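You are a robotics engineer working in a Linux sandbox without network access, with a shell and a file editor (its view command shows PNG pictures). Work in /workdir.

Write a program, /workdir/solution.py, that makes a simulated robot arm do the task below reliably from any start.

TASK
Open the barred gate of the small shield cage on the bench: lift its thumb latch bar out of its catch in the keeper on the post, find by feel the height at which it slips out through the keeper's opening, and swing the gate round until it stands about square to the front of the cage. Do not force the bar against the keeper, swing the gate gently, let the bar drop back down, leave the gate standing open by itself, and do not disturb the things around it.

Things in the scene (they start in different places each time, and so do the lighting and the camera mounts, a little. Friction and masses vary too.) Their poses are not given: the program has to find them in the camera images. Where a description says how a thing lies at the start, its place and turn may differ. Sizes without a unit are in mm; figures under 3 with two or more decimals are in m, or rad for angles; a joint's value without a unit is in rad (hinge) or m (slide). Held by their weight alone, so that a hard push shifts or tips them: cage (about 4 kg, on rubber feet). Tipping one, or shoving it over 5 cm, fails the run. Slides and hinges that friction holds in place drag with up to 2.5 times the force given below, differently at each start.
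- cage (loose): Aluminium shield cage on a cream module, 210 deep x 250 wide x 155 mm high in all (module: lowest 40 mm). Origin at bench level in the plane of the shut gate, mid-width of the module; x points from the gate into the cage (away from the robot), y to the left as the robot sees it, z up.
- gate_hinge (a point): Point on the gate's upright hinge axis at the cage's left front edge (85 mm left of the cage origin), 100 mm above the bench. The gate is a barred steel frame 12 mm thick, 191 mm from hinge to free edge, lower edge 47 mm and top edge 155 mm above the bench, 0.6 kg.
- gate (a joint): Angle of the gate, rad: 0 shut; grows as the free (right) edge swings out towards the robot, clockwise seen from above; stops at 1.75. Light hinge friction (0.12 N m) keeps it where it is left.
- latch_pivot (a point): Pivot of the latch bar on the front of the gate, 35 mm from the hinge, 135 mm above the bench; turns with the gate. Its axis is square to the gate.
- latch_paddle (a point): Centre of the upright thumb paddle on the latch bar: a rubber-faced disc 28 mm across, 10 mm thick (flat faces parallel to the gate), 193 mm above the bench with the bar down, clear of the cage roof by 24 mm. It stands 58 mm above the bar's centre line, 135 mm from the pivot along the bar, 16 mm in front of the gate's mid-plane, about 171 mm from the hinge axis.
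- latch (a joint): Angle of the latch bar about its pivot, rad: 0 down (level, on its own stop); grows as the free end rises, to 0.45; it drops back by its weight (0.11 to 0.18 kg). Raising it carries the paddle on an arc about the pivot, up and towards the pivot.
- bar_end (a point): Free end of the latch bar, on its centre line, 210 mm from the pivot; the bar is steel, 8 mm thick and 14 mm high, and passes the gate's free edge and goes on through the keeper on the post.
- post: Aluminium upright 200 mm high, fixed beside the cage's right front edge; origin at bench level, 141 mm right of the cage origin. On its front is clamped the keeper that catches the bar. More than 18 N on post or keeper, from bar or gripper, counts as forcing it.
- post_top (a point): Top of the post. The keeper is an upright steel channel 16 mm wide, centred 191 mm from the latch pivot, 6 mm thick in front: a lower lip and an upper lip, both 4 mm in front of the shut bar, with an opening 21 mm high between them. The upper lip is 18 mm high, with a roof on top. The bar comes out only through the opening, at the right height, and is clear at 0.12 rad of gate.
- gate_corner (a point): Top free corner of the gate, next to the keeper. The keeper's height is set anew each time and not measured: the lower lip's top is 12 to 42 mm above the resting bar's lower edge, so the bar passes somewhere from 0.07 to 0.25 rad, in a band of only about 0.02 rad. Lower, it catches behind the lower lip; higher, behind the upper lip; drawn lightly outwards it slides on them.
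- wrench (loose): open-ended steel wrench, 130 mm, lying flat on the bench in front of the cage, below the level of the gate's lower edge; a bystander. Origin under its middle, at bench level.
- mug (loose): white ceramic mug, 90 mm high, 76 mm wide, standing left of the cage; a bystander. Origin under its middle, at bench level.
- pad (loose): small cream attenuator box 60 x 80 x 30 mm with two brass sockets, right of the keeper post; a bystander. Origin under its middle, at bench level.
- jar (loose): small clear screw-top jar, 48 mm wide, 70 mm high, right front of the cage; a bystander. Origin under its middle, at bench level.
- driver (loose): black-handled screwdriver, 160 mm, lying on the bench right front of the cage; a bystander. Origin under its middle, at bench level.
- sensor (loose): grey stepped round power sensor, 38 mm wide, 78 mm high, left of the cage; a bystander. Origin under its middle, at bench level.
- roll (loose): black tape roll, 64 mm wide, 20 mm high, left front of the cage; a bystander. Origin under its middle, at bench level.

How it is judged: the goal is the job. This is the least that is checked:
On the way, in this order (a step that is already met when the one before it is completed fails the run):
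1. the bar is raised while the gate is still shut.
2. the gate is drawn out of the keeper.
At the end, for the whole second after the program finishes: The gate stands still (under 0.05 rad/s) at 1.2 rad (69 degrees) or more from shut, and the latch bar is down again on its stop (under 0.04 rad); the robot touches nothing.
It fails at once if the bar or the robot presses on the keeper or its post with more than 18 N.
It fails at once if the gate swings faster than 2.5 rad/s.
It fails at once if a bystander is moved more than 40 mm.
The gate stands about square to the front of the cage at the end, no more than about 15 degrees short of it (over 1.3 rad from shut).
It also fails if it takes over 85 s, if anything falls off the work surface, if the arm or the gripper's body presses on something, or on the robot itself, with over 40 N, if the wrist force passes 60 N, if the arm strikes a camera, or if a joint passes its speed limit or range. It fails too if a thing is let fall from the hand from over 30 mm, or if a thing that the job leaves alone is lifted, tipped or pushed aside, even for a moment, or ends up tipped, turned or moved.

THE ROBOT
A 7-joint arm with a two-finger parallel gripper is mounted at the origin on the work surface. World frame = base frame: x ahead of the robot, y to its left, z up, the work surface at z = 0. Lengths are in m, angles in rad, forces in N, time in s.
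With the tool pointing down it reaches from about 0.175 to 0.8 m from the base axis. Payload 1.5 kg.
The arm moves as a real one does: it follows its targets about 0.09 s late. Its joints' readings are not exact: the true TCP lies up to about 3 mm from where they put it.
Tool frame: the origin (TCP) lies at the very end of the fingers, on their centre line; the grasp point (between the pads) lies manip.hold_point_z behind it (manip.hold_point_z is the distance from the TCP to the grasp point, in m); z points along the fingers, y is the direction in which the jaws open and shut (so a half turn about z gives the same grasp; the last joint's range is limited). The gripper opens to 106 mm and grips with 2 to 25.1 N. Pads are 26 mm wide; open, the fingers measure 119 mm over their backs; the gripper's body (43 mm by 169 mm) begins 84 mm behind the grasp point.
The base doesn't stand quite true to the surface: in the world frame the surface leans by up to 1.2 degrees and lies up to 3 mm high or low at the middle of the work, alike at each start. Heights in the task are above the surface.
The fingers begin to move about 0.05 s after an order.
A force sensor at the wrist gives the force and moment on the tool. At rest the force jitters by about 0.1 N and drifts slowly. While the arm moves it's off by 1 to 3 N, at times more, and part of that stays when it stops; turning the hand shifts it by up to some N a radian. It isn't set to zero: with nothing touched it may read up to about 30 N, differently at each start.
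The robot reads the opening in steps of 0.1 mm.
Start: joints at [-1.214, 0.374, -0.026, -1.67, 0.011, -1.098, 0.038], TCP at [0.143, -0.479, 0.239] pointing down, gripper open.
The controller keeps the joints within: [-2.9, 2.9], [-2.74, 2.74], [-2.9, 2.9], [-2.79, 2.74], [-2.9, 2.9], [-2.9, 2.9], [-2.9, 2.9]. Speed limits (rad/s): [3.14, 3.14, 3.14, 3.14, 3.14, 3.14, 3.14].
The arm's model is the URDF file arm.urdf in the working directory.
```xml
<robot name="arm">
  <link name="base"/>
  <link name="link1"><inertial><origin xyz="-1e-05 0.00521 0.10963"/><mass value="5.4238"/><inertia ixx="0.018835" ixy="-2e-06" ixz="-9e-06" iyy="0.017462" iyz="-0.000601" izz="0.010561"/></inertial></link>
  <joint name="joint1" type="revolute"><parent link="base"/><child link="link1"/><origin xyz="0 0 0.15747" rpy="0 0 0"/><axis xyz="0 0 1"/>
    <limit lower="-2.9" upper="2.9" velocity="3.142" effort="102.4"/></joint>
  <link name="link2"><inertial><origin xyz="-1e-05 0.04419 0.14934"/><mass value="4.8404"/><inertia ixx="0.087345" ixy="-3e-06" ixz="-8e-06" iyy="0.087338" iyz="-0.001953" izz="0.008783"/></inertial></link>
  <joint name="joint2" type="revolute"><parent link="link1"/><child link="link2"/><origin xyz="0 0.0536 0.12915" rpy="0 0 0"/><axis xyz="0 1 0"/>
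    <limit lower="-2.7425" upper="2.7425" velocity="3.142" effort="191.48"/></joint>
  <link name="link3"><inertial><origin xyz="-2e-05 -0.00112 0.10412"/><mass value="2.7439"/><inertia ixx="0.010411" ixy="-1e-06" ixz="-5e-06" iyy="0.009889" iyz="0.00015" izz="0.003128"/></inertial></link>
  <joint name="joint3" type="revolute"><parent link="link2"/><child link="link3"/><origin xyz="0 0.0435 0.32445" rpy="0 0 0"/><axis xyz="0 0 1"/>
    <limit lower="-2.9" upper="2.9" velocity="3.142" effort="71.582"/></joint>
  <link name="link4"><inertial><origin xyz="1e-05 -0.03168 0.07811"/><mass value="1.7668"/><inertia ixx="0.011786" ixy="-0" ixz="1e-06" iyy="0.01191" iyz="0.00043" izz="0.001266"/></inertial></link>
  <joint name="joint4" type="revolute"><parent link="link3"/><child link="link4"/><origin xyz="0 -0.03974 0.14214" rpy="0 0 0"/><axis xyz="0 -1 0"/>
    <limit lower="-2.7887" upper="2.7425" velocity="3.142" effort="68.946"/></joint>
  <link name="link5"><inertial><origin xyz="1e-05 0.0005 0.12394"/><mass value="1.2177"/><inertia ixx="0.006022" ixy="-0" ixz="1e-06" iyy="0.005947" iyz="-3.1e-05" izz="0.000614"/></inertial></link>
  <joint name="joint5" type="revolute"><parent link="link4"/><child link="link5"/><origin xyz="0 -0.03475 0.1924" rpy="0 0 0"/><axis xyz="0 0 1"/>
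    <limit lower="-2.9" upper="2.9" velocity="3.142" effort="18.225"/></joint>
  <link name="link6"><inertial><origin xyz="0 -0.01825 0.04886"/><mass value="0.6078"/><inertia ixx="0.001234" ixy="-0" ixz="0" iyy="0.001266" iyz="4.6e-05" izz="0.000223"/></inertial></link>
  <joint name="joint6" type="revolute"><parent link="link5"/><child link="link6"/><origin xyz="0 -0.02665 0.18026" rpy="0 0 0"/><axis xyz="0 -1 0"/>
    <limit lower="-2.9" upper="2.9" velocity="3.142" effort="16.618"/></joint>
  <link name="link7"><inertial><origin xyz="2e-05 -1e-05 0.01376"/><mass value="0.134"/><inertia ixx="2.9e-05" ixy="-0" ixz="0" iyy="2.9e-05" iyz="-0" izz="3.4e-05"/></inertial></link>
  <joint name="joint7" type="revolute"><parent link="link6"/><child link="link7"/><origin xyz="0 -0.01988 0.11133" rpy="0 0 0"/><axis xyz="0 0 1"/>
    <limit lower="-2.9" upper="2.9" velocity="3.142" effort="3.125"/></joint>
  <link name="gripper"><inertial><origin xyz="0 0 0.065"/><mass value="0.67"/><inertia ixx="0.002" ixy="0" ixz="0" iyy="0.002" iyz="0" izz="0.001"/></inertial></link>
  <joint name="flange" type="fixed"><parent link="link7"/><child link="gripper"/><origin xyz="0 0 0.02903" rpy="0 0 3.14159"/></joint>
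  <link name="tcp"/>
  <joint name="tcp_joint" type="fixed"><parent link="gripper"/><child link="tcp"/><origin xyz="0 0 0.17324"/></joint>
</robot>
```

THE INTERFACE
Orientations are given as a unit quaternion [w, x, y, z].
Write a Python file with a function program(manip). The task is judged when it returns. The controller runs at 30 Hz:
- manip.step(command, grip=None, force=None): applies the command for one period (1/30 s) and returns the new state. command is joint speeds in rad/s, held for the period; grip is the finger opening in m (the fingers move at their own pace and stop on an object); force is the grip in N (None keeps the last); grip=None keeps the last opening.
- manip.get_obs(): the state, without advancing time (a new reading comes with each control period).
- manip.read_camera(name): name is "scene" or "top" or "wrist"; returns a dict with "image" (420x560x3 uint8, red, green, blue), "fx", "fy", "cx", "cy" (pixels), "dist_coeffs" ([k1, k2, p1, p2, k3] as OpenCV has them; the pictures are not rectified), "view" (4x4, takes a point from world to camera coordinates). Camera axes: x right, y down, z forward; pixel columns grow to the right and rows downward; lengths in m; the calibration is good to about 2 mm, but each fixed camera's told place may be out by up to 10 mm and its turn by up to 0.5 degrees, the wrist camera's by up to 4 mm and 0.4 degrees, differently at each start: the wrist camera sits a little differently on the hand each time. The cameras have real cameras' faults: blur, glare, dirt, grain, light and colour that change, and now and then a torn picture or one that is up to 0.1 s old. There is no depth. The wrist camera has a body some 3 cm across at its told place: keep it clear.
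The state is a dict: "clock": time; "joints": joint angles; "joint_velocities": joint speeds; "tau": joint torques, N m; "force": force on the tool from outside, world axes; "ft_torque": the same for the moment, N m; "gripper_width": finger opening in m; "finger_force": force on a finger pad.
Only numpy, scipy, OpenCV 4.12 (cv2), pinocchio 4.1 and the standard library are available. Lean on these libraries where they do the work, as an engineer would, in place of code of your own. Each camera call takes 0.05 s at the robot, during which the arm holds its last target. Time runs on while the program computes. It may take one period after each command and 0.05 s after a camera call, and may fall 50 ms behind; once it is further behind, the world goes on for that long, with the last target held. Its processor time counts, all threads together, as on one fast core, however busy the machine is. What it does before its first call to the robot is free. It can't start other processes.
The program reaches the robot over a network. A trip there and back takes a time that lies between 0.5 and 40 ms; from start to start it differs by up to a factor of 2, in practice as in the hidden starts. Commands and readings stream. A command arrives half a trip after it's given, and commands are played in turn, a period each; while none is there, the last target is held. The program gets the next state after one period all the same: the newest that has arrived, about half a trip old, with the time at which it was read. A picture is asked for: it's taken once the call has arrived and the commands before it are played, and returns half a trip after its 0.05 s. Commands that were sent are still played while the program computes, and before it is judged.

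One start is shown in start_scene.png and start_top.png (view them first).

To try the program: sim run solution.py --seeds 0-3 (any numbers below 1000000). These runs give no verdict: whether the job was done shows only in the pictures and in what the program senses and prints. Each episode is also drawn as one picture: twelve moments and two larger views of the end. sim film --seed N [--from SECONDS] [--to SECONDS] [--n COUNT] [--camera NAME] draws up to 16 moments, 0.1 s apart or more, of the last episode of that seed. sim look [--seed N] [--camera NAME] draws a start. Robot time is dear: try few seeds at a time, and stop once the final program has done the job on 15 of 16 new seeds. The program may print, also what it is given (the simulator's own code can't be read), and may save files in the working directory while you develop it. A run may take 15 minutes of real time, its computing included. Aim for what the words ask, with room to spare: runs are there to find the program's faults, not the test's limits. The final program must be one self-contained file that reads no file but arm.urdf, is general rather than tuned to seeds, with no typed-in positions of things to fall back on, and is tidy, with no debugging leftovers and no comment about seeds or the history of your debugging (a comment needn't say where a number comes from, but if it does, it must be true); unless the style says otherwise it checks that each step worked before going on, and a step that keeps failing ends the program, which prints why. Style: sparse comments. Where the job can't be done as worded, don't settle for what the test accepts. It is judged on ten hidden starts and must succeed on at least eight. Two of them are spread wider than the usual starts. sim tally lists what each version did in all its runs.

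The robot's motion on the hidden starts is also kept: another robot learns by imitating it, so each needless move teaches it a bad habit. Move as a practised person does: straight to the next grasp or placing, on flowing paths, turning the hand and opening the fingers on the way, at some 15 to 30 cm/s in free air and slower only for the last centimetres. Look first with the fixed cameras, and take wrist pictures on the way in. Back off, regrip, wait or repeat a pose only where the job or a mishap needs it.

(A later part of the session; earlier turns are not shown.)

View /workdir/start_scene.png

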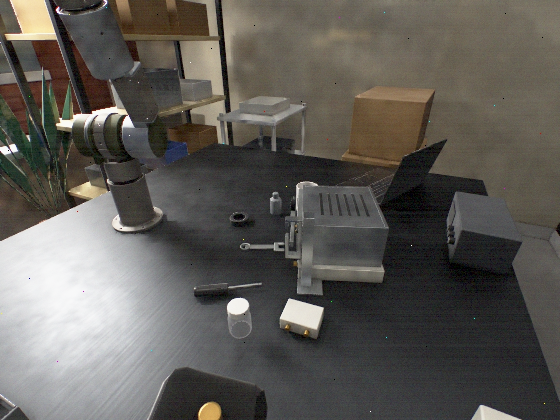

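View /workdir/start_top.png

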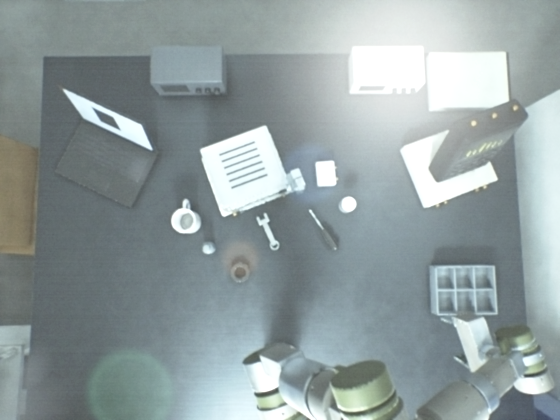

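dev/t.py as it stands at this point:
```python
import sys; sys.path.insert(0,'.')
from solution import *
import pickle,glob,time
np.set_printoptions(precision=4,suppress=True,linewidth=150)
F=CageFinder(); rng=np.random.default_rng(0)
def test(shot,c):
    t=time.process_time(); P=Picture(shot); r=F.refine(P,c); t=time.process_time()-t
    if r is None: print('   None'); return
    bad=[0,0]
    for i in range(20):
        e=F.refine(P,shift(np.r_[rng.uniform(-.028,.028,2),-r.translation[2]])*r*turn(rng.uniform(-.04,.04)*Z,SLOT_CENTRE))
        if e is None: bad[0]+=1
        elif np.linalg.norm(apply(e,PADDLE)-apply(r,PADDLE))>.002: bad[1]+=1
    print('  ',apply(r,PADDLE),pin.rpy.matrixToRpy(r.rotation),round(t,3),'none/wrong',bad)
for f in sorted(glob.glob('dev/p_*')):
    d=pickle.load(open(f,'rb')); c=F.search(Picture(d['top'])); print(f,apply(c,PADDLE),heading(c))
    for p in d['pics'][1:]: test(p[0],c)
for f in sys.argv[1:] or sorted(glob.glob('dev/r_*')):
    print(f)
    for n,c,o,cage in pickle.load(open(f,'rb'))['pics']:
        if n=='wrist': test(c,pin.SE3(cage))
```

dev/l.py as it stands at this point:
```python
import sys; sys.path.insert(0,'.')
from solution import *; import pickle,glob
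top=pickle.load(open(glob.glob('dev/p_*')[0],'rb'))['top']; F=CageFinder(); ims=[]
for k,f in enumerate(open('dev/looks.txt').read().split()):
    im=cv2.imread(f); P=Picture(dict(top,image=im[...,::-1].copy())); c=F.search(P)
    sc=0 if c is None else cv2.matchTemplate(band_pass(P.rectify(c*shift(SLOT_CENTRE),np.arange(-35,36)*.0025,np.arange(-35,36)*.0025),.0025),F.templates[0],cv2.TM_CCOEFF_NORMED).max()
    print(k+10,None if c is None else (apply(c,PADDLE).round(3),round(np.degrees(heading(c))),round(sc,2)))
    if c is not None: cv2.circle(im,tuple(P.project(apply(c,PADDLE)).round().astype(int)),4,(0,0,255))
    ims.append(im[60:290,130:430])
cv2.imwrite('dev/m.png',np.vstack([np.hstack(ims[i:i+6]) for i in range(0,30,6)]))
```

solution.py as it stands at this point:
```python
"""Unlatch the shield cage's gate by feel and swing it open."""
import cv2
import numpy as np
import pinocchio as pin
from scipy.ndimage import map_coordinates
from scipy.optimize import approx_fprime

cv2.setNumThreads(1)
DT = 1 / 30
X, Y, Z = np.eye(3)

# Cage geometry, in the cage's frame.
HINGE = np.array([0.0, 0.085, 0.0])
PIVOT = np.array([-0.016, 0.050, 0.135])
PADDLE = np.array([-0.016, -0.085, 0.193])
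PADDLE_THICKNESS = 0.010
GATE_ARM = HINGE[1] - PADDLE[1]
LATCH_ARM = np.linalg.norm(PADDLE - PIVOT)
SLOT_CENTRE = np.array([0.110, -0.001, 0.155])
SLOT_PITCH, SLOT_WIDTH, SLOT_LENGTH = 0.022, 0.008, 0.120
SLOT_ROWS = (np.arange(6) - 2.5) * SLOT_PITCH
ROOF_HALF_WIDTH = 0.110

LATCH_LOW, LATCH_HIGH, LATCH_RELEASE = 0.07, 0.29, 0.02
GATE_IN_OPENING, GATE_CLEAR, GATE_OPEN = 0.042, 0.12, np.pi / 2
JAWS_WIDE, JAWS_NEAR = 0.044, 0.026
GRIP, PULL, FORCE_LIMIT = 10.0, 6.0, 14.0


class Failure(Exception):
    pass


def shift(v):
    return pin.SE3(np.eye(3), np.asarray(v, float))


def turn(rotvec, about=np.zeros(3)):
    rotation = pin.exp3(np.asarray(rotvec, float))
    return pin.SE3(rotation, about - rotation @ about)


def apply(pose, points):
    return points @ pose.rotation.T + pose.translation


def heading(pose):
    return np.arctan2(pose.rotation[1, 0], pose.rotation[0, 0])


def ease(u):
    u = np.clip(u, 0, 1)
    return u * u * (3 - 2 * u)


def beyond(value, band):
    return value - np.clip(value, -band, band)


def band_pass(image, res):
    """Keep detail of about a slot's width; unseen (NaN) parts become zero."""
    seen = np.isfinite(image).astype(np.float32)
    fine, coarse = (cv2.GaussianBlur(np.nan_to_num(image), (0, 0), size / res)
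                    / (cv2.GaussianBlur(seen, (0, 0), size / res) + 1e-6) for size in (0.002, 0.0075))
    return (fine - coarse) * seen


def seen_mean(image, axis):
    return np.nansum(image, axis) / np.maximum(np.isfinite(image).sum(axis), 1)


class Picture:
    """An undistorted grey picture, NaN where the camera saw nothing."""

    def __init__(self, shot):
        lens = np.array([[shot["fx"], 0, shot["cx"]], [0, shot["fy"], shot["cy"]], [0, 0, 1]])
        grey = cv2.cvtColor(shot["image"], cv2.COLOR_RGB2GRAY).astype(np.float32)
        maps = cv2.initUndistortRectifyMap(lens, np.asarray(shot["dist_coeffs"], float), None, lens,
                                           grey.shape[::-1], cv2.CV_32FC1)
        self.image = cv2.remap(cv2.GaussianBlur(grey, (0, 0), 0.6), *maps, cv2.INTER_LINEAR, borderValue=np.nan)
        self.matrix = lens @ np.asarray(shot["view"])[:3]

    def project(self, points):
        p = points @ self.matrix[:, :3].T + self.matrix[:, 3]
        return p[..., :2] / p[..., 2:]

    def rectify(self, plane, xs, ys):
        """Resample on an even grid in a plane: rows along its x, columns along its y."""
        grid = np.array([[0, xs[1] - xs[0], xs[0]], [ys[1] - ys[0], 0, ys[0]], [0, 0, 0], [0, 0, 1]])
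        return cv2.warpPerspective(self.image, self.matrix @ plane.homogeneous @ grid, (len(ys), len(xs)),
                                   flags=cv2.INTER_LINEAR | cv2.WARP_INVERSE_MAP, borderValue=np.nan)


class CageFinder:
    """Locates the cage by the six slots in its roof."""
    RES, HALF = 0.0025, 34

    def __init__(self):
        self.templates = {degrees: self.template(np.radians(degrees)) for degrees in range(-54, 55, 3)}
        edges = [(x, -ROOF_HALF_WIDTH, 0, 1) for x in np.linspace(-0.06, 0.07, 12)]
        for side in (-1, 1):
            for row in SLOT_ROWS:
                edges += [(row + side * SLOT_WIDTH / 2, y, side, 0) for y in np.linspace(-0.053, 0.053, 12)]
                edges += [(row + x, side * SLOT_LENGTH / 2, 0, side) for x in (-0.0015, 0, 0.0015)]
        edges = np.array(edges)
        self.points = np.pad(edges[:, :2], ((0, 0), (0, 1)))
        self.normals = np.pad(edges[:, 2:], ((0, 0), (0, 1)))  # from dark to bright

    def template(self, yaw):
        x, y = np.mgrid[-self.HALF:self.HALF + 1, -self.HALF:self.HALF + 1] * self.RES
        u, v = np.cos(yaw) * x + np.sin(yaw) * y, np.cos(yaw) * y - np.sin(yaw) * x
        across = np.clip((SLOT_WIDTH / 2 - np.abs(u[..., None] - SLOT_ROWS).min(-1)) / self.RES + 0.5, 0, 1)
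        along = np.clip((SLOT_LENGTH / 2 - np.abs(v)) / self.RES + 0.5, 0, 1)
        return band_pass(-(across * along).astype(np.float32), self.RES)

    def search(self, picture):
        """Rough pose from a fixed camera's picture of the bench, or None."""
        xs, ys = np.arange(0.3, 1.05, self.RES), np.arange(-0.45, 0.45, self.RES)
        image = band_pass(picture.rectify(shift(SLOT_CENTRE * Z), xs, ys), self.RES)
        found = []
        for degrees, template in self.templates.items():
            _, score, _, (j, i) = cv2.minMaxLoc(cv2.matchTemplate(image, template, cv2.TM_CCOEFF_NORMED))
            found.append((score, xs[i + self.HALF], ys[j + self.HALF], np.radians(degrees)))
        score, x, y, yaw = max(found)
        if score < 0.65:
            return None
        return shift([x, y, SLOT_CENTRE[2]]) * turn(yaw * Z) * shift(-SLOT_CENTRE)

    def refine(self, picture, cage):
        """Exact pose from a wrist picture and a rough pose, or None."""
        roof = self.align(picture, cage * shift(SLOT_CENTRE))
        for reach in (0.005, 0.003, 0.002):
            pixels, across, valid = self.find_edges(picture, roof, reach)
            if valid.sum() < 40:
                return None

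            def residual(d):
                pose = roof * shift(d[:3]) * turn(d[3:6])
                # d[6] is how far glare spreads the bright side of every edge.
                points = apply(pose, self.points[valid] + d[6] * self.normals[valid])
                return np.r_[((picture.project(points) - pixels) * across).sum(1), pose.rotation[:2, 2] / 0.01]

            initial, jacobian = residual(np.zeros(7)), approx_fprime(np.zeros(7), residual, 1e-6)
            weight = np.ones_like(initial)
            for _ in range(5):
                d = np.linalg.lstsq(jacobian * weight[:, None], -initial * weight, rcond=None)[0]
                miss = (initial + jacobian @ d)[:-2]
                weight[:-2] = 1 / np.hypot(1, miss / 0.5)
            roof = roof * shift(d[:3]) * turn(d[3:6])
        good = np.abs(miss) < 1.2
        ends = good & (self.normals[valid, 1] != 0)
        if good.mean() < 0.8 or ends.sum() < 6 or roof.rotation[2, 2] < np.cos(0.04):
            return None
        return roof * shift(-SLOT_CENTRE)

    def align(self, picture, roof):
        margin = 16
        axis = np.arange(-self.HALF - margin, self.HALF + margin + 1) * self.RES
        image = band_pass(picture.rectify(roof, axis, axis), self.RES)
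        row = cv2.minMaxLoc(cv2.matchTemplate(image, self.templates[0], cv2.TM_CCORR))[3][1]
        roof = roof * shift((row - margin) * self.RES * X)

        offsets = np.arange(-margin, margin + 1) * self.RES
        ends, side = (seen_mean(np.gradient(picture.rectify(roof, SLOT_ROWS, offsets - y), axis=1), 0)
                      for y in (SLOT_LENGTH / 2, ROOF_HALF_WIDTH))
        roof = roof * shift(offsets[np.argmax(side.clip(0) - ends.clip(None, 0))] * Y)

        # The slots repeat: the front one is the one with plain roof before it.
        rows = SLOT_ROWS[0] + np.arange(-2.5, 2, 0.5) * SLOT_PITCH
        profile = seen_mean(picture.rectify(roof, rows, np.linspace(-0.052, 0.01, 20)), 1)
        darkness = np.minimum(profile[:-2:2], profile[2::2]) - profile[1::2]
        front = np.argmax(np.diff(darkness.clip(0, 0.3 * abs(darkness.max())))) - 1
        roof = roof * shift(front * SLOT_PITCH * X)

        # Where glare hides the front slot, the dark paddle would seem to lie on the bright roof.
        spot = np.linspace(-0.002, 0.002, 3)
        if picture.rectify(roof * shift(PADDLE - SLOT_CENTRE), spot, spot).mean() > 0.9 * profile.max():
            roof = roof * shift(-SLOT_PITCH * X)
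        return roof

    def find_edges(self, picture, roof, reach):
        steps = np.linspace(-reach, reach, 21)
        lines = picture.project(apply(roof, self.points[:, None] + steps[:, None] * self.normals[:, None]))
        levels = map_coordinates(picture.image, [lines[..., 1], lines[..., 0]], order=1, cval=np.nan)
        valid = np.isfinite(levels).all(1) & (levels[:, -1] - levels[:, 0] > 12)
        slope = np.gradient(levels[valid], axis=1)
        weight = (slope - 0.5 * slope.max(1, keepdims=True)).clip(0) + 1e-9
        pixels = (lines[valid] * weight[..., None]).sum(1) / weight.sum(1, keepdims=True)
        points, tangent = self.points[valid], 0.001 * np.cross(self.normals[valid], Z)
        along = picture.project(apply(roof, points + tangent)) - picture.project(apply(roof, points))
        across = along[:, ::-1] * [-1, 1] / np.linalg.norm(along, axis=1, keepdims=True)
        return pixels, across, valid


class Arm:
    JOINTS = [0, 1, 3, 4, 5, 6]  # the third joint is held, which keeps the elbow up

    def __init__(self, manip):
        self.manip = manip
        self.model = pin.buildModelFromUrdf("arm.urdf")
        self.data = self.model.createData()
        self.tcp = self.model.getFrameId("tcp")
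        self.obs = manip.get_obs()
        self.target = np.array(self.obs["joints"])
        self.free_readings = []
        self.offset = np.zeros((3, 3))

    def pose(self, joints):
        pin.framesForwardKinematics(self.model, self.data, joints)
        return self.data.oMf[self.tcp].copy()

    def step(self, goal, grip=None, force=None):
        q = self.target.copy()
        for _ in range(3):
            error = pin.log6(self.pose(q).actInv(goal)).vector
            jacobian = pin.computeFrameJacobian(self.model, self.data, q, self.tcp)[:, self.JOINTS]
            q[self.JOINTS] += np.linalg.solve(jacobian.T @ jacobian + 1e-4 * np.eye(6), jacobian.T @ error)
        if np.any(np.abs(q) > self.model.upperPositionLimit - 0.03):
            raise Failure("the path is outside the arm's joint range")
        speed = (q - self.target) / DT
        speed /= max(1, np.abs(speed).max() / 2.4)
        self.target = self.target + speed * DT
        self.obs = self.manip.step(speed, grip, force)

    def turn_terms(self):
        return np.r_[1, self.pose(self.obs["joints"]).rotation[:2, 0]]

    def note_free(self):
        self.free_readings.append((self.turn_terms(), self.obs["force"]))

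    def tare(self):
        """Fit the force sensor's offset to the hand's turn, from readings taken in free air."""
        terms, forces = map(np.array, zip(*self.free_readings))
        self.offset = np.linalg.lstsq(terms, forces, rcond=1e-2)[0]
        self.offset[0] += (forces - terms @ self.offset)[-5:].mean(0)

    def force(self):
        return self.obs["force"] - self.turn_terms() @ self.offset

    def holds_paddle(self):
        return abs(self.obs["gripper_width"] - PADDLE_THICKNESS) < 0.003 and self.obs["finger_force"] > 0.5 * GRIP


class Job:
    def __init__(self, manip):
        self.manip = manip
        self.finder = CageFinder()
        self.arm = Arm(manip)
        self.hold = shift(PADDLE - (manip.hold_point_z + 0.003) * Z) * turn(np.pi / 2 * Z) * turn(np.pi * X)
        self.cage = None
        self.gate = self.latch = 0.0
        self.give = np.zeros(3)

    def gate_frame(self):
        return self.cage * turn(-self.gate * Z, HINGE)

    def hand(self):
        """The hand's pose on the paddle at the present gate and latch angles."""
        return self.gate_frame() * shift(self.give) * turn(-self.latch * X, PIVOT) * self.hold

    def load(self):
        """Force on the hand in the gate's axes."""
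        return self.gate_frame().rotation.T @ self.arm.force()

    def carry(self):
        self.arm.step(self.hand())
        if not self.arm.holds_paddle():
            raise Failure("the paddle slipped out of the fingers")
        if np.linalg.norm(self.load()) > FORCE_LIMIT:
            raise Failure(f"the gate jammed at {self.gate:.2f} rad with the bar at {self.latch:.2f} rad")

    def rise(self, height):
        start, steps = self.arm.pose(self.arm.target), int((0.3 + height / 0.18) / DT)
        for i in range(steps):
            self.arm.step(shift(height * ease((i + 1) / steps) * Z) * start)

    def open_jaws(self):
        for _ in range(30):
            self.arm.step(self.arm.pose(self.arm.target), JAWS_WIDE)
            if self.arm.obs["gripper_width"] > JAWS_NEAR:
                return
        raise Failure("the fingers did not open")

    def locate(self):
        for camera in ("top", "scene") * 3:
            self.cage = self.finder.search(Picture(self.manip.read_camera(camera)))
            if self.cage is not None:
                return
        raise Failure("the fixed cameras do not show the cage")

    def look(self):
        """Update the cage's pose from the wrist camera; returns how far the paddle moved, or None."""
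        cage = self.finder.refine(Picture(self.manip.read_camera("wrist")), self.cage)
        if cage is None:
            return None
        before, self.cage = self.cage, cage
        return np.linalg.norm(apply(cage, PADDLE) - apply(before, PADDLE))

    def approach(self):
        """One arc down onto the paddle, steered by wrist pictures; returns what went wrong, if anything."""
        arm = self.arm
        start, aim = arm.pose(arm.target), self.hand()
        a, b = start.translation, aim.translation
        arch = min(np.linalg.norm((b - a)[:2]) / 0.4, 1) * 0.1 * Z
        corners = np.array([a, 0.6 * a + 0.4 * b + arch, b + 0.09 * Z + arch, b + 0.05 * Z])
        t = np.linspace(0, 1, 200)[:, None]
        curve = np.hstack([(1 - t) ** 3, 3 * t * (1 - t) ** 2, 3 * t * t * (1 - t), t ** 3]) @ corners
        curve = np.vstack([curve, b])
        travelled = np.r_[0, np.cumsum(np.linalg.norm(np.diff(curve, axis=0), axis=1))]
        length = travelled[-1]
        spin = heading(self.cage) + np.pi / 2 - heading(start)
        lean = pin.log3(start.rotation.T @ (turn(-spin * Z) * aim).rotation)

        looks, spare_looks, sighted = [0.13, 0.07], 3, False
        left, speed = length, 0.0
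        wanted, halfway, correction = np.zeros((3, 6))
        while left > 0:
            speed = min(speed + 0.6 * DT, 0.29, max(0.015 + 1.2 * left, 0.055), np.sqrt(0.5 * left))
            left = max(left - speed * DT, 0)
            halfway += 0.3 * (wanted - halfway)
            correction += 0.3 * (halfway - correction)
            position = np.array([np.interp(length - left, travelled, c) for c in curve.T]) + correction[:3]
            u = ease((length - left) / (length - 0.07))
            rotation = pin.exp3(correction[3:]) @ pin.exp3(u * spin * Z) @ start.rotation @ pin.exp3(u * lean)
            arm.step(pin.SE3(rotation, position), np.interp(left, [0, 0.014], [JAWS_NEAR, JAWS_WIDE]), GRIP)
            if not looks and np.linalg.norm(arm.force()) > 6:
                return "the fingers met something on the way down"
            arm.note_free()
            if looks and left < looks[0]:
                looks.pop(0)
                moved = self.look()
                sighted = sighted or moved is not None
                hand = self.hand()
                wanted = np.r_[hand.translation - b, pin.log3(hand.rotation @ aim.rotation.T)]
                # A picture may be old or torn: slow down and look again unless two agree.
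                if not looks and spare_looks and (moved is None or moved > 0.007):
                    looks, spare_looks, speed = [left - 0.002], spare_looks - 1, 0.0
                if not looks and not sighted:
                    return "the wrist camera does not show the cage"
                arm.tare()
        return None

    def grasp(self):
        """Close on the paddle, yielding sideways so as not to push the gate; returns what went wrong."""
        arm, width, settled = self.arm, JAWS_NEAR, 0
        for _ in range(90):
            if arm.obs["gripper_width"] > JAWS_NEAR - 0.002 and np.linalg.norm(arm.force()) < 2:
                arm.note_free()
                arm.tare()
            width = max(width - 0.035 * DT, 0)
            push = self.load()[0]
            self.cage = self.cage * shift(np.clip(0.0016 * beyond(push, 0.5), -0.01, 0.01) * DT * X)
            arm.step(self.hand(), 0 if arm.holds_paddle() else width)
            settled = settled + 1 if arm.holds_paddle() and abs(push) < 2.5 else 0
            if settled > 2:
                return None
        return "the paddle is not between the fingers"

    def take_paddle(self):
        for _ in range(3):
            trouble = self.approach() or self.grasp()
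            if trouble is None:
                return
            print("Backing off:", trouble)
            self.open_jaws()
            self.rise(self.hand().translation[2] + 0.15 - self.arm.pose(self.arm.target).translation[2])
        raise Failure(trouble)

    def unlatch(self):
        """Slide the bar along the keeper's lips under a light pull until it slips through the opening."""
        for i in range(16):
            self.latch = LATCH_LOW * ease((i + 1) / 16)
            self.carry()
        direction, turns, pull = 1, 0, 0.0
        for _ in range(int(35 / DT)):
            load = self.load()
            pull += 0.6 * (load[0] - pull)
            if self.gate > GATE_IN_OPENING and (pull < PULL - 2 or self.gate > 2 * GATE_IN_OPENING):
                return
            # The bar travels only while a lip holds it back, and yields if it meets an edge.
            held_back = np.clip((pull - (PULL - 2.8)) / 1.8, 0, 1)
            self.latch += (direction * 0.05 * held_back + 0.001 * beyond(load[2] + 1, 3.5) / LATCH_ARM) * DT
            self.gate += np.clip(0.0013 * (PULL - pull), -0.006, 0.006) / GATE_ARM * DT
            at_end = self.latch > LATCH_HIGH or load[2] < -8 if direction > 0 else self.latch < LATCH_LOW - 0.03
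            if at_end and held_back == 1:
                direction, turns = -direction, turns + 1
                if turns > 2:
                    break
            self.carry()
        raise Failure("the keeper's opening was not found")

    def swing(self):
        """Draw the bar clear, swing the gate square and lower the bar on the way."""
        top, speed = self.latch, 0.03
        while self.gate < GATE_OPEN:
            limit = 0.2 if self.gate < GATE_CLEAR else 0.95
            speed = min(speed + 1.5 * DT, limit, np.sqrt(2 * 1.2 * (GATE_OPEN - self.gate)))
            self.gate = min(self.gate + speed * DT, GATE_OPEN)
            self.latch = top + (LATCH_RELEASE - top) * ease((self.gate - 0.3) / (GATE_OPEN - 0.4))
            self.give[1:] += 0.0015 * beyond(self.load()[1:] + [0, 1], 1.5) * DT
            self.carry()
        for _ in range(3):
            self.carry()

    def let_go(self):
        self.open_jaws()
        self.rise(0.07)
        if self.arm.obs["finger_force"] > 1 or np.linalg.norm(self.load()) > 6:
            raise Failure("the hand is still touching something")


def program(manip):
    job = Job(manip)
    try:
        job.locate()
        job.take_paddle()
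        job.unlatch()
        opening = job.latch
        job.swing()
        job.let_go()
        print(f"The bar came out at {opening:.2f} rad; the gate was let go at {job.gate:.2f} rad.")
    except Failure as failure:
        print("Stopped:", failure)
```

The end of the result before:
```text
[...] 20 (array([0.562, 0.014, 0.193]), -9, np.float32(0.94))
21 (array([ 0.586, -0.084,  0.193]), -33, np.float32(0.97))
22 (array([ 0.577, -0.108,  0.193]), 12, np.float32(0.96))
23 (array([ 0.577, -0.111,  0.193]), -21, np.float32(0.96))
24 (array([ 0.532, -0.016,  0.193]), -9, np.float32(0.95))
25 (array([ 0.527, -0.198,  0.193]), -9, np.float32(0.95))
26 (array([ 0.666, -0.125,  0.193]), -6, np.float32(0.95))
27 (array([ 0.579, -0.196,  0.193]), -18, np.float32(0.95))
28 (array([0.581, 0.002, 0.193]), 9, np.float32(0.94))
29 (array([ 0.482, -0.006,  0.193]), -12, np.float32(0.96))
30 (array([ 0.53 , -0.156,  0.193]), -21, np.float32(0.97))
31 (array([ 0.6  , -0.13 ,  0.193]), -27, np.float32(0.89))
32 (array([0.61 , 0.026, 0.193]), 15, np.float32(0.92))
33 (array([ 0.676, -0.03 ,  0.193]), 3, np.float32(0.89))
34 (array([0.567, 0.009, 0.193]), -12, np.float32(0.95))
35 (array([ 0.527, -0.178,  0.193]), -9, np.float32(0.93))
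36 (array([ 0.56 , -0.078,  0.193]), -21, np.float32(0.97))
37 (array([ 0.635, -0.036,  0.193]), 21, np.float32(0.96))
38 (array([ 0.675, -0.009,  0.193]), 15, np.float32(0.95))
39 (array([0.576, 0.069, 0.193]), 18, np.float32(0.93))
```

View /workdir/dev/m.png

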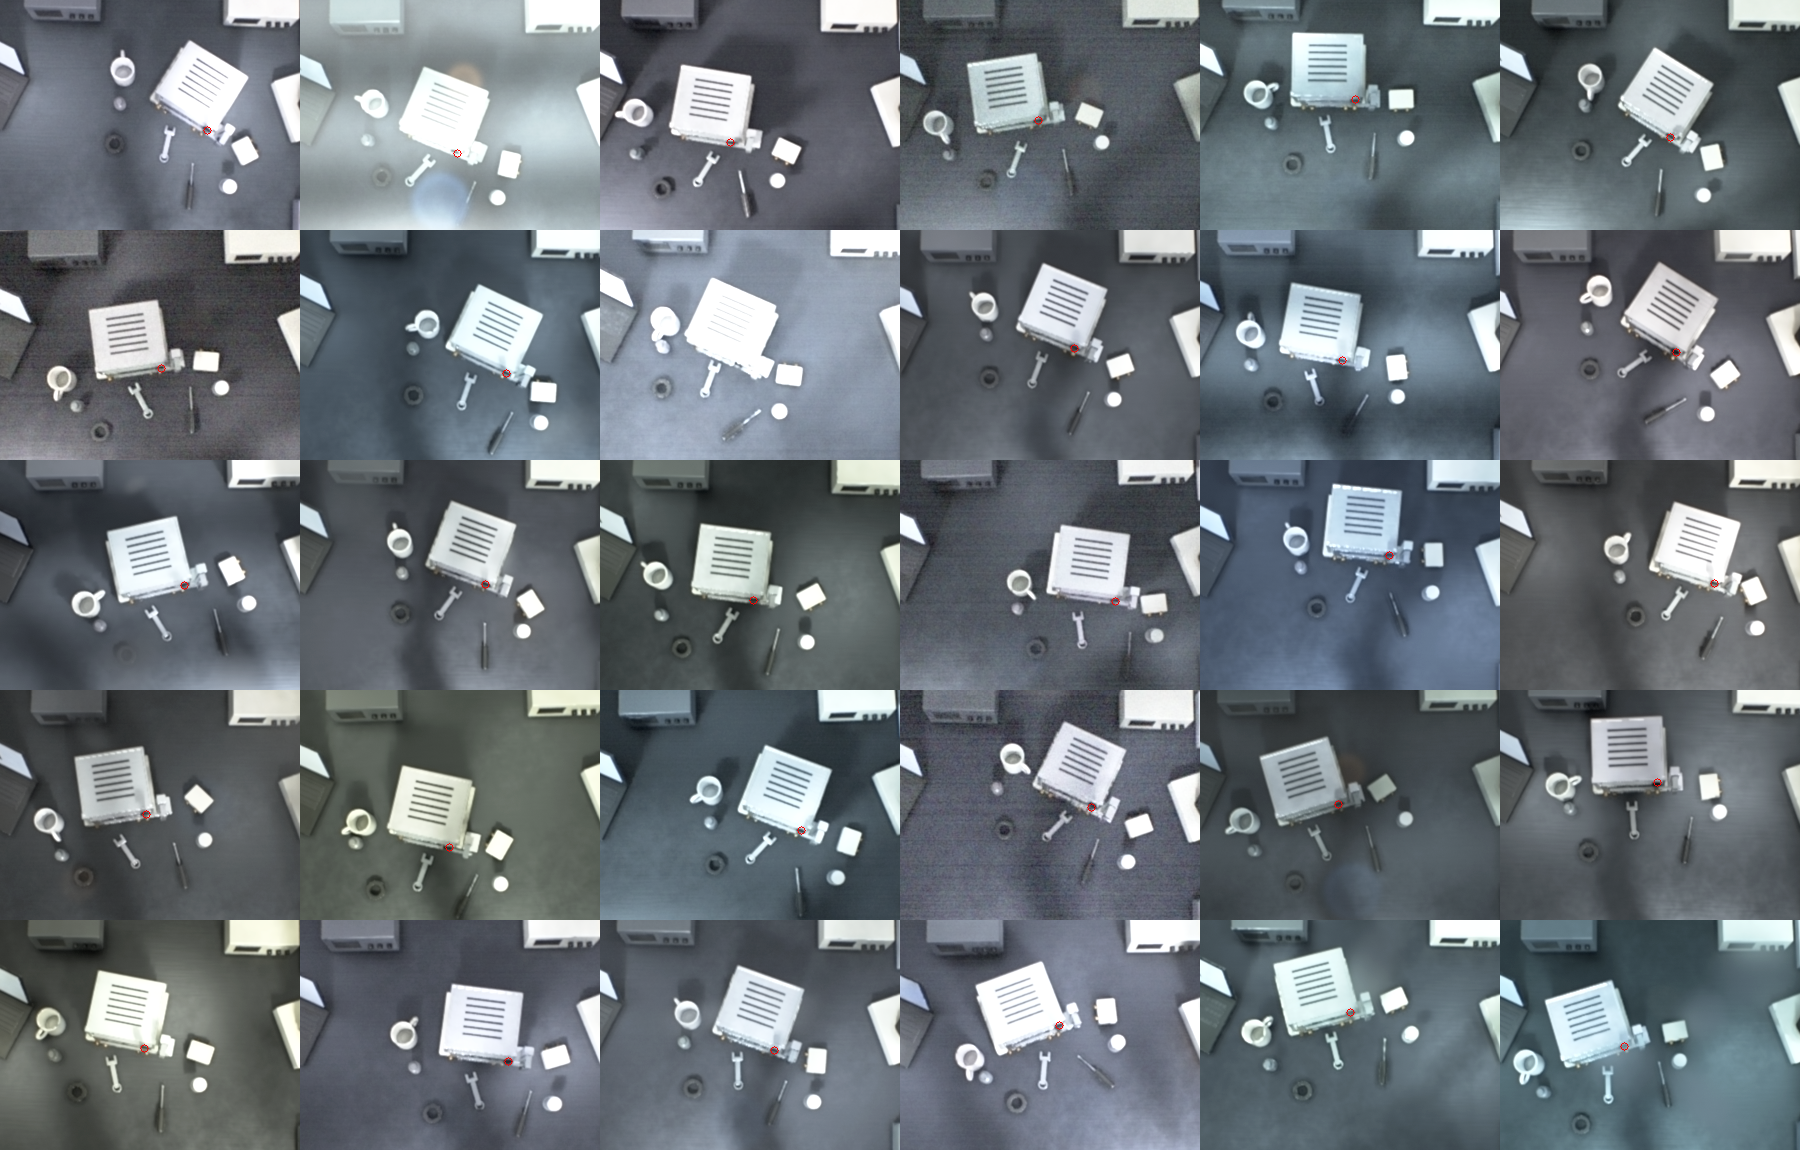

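```bash
cd /workdir; python3 - <<'E'
s=open('solution.py').read()
a=s.index("    def align"); b=s.index("    def find_edges")
s=s[:a]+'''    def align(self, picture, roof):
        """Slide the roof in its plane until its slots lie on those in the picture."""
        margin = 5
        axis = np.arange(-self.HALF - margin, self.HALF + margin + 1) * self.RES
        image = band_pass(picture.rectify(roof, axis, axis), self.RES)
        row = cv2.minMaxLoc(cv2.matchTemplate(image, self.templates[0], cv2.TM_CCORR))[3][1]
        roof = roof * shift((row - margin) * self.RES * X)

        offsets = np.arange(-16, 17) * self.RES
        ends, side = (seen_mean(np.gradient(picture.rectify(roof, SLOT_ROWS, offsets - y), axis=1), 0)
                      for y in (SLOT_LENGTH / 2, ROOF_HALF_WIDTH))
        roof = roof * shift(offsets[np.argmax(side.clip(0) - ends.clip(None, 0))] * Y)

        # The slots repeat: the front one has plain roof before it, and the dark paddle beyond that.
        rows = SLOT_ROWS[0] + np.arange(-3.5, 4, 0.5) * SLOT_PITCH
        profile = seen_mean(picture.rectify(roof, rows, np.linspace(-0.052, 0.01, 20)), 1)
        darkness = np.minimum(profile[:-2:2], profile[2::2]) - profile[1::2]
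        slot = np.clip(darkness / max(0.3 * darkness.max(), 1), 0, 1)
        skips = np.arange(-2, 3) * SLOT_PITCH
        paddle = picture.rectify(roof * shift(PADDLE - SLOT_CENTRE), skips, np.linspace(-0.006, 0.006, 5))
        too_bright = seen_mean(paddle, 1) > 0.8 * np.median(profile[6:12:2])
        return roof * shift(skips[np.argmax(slot[1:-1] + slot[2:] - slot[:-2] - 1.5 * too_bright)] * X)

'''+s[b:]
s=s.replace('''    """Keep detail of about a slot's width; unseen (NaN) parts become zero."""''','''    """Keep detail of about a slot's width, at even contrast; unseen (NaN) parts become zero."""''')
s=s.replace('''    return (fine - coarse) * seen
''','''    detail = (fine - coarse) * seen
    return detail / np.sqrt(cv2.GaussianBlur(detail ** 2, (0, 0), 0.01 / res) + 2)
''').replace("band_pass(-(across * along)","band_pass(-100 * (across * along)").replace("range(-54, 55, 3)","range(-60, 61, 3)")
open('solution.py','w').write(s)
E
OMP_NUM_THREADS=1 python3 dev/t.py; python3 dev/l.py | tr '\n' ' '
python3 - <<'E'
import sys; sys.path.insert(0,'.')
from solution import *; import pickle,glob
F=CageFinder()
for f in glob.glob('dev/p_*'):
    d=pickle.load(open(f,'rb'))
    for n in('top','scene'):
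        P=Picture(d[n]); xs, ys = np.arange(0.3, 1.05, F.RES), np.arange(-0.45, 0.45, F.RES)
        im=band_pass(P.rectify(shift(SLOT_CENTRE * Z), xs, ys), F.RES)
        S=np.max([cv2.matchTemplate(im,t,cv2.TM_CCOEFF_NORMED) for t in F.templates.values()],0); _,s,_,p=cv2.minMaxLoc(S); cv2.circle(S,p,45,0,-1); print(n,s,S.max())
E
```

```text
dev/p_0.728_0.008.pkl [ 0.6061 -0.0855  0.193 ] 0.05235987755982989
   [ 0.6002 -0.0914  0.1958] [ 0.002  -0.0041  0.0627] 0.053 none/wrong [0, 0]
   [ 0.6013 -0.0915  0.196 ] [ 0.0059 -0.0065  0.0646] 0.042 none/wrong [0, 0]
   [ 0.6018 -0.0916  0.1957] [ 0.0062 -0.0064  0.0668] 0.044 none/wrong [0, 0]
dev/p_0.735_-0.010.pkl [ 0.6009 -0.0804  0.193 ] -0.10471975511965978
   [ 0.5891 -0.0836  0.1966] [ 0.0018 -0.0044 -0.1297] 0.048 none/wrong [0, 0]
   [ 0.59   -0.0836  0.1961] [ 0.0051 -0.0069 -0.1269] 0.038 none/wrong [0, 0]
   [ 0.5901 -0.0836  0.1958] [ 0.0052 -0.0068 -0.126 ] 0.048 none/wrong [0, 0]
dev/p_0.748_0.038.pkl [ 0.6362 -0.0677  0.193 ] 0.15707963267948966
   [ 0.6442 -0.0875  0.1965] [ 0.0025 -0.0053  0.1747] 0.035 none/wrong [0, 0]
   [ 0.6451 -0.0884  0.197 ] [ 0.005  -0.006   0.1776] 0.026 none/wrong [0, 0]
   [ 0.6454 -0.0882  0.1962] [ 0.0045 -0.0072  0.1777] 0.027 none/wrong [0, 0]
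dev/r_5e88fb24.pkl
   [ 0.6006 -0.0888  0.1995] [-0.0023  0.0055  0.0641] 0.033 none/wrong [0, 0]
   [ 0.6012 -0.0911  0.1965] [-0.0026 -0.0036  0.0662] 0.032 none/wrong [0, 0]
dev/r_761d98f4.pkl
   [ 0.6437 -0.0855  0.2009] [-0.0018  0.0041  0.1699] 0.034 none/wrong [0, 0]
   [ 0.645  -0.0878  0.1971] [ 0.0002 -0.0036  0.1755] 0.028 none/wrong [0, 0]
10 (array([ 0.561, -0.174,  0.193]), -33, np.float32(0.95)) 11 (array([ 0.495, -0.028,  0.193]), -21, np.float32(0.88)) 12 (array([0.527, 0.049, 0.193]), -9, np.float32(0.91)) 13 (array([0.591, 0.027, 0.193]), 9, np.float32(0.91)) 14 (array([ 0.654, -0.024,  0.193]), 0, np.float32(0.86)) 15 (array([ 0.541, -0.067,  0.193]), -33, np.float32(0.92)) 16 (array([ 0.539, -0.04 ,  0.193]), 9, np.float32(0.89)) 17 (array([ 0.522, -0.17 ,  0.193]), -27, np.float32(0.96)) 18 (array([0.548, 0.025, 0.193]), -24, np.float32(0.92)) 19 (array([ 0.596, -0.08 ,  0.193]), -24, np.float32(0.93)) 20 (array([0.562, 0.017, 0.193]), -9, np.float32(0.88)) 21 (array([ 0.589, -0.079,  0.193]), -33, np.float32(0.94)) 22 (array([ 0.577, -0.108,  0.193]), 12, np.float32(0.95)) 23 (array([ 0.575, -0.116,  0.193]), -21, np.float32(0.92)) 24 (array([ 0.532, -0.016,  0.193]), -9, np.float32(0.91)) 25 (array([ 0.527, -0.198,  0.193]), -9, np.float32(0.93)) 26 (array([ 0.666, -0.125,  0.193]), -6, np.float32(0.89)) 27 (array([ 0.577, -0.201,  0.193]), -18, np.float32(0.92)) 28 (array([0.581, 0.002, 0.193]), 9, np.float32(0.88)) 29 (array([ 0.482, -0.006,  0.193]), -12, np.float32(0.95)) 30 (array([ 0.53 , -0.156,  0.193]), -21, np.float32(0.94)) 31 (array([ 0.6  , -0.13 ,  0.193]), -27, np.float32(0.86)) 32 (array([0.61 , 0.026, 0.193]), 15, np.float32(0.87)) 33 (array([ 0.676, -0.03 ,  0.193]), 3, np.float32(0.86)) 34 (array([0.567, 0.009, 0.193]), -12, np.float32(0.93)) 35 (array([ 0.527, -0.178,  0.193]), -9, np.float32(0.91)) 36 (array([ 0.56 , -0.078,  0.193]), -21, np.float32(0.92)) 37 (array([ 0.635, -0.036,  0.193]), 21, np.float32(0.96)) 38 (array([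 0.675, -0.011,  0.193]), 15, np.float32(0.93)) 39 (array([0.576, 0.069, 0.193]), 18, np.float32(0.88)) top 0.9379560351371765 0.3406583
scene 0.8202027678489685 0.2901988
top 0.8953856229782104 0.30409226
scene 0.933094322681427 0.38082898
top 0.9004055261611938 0.3326931
scene 0.9307593703269958 0.2687244
```

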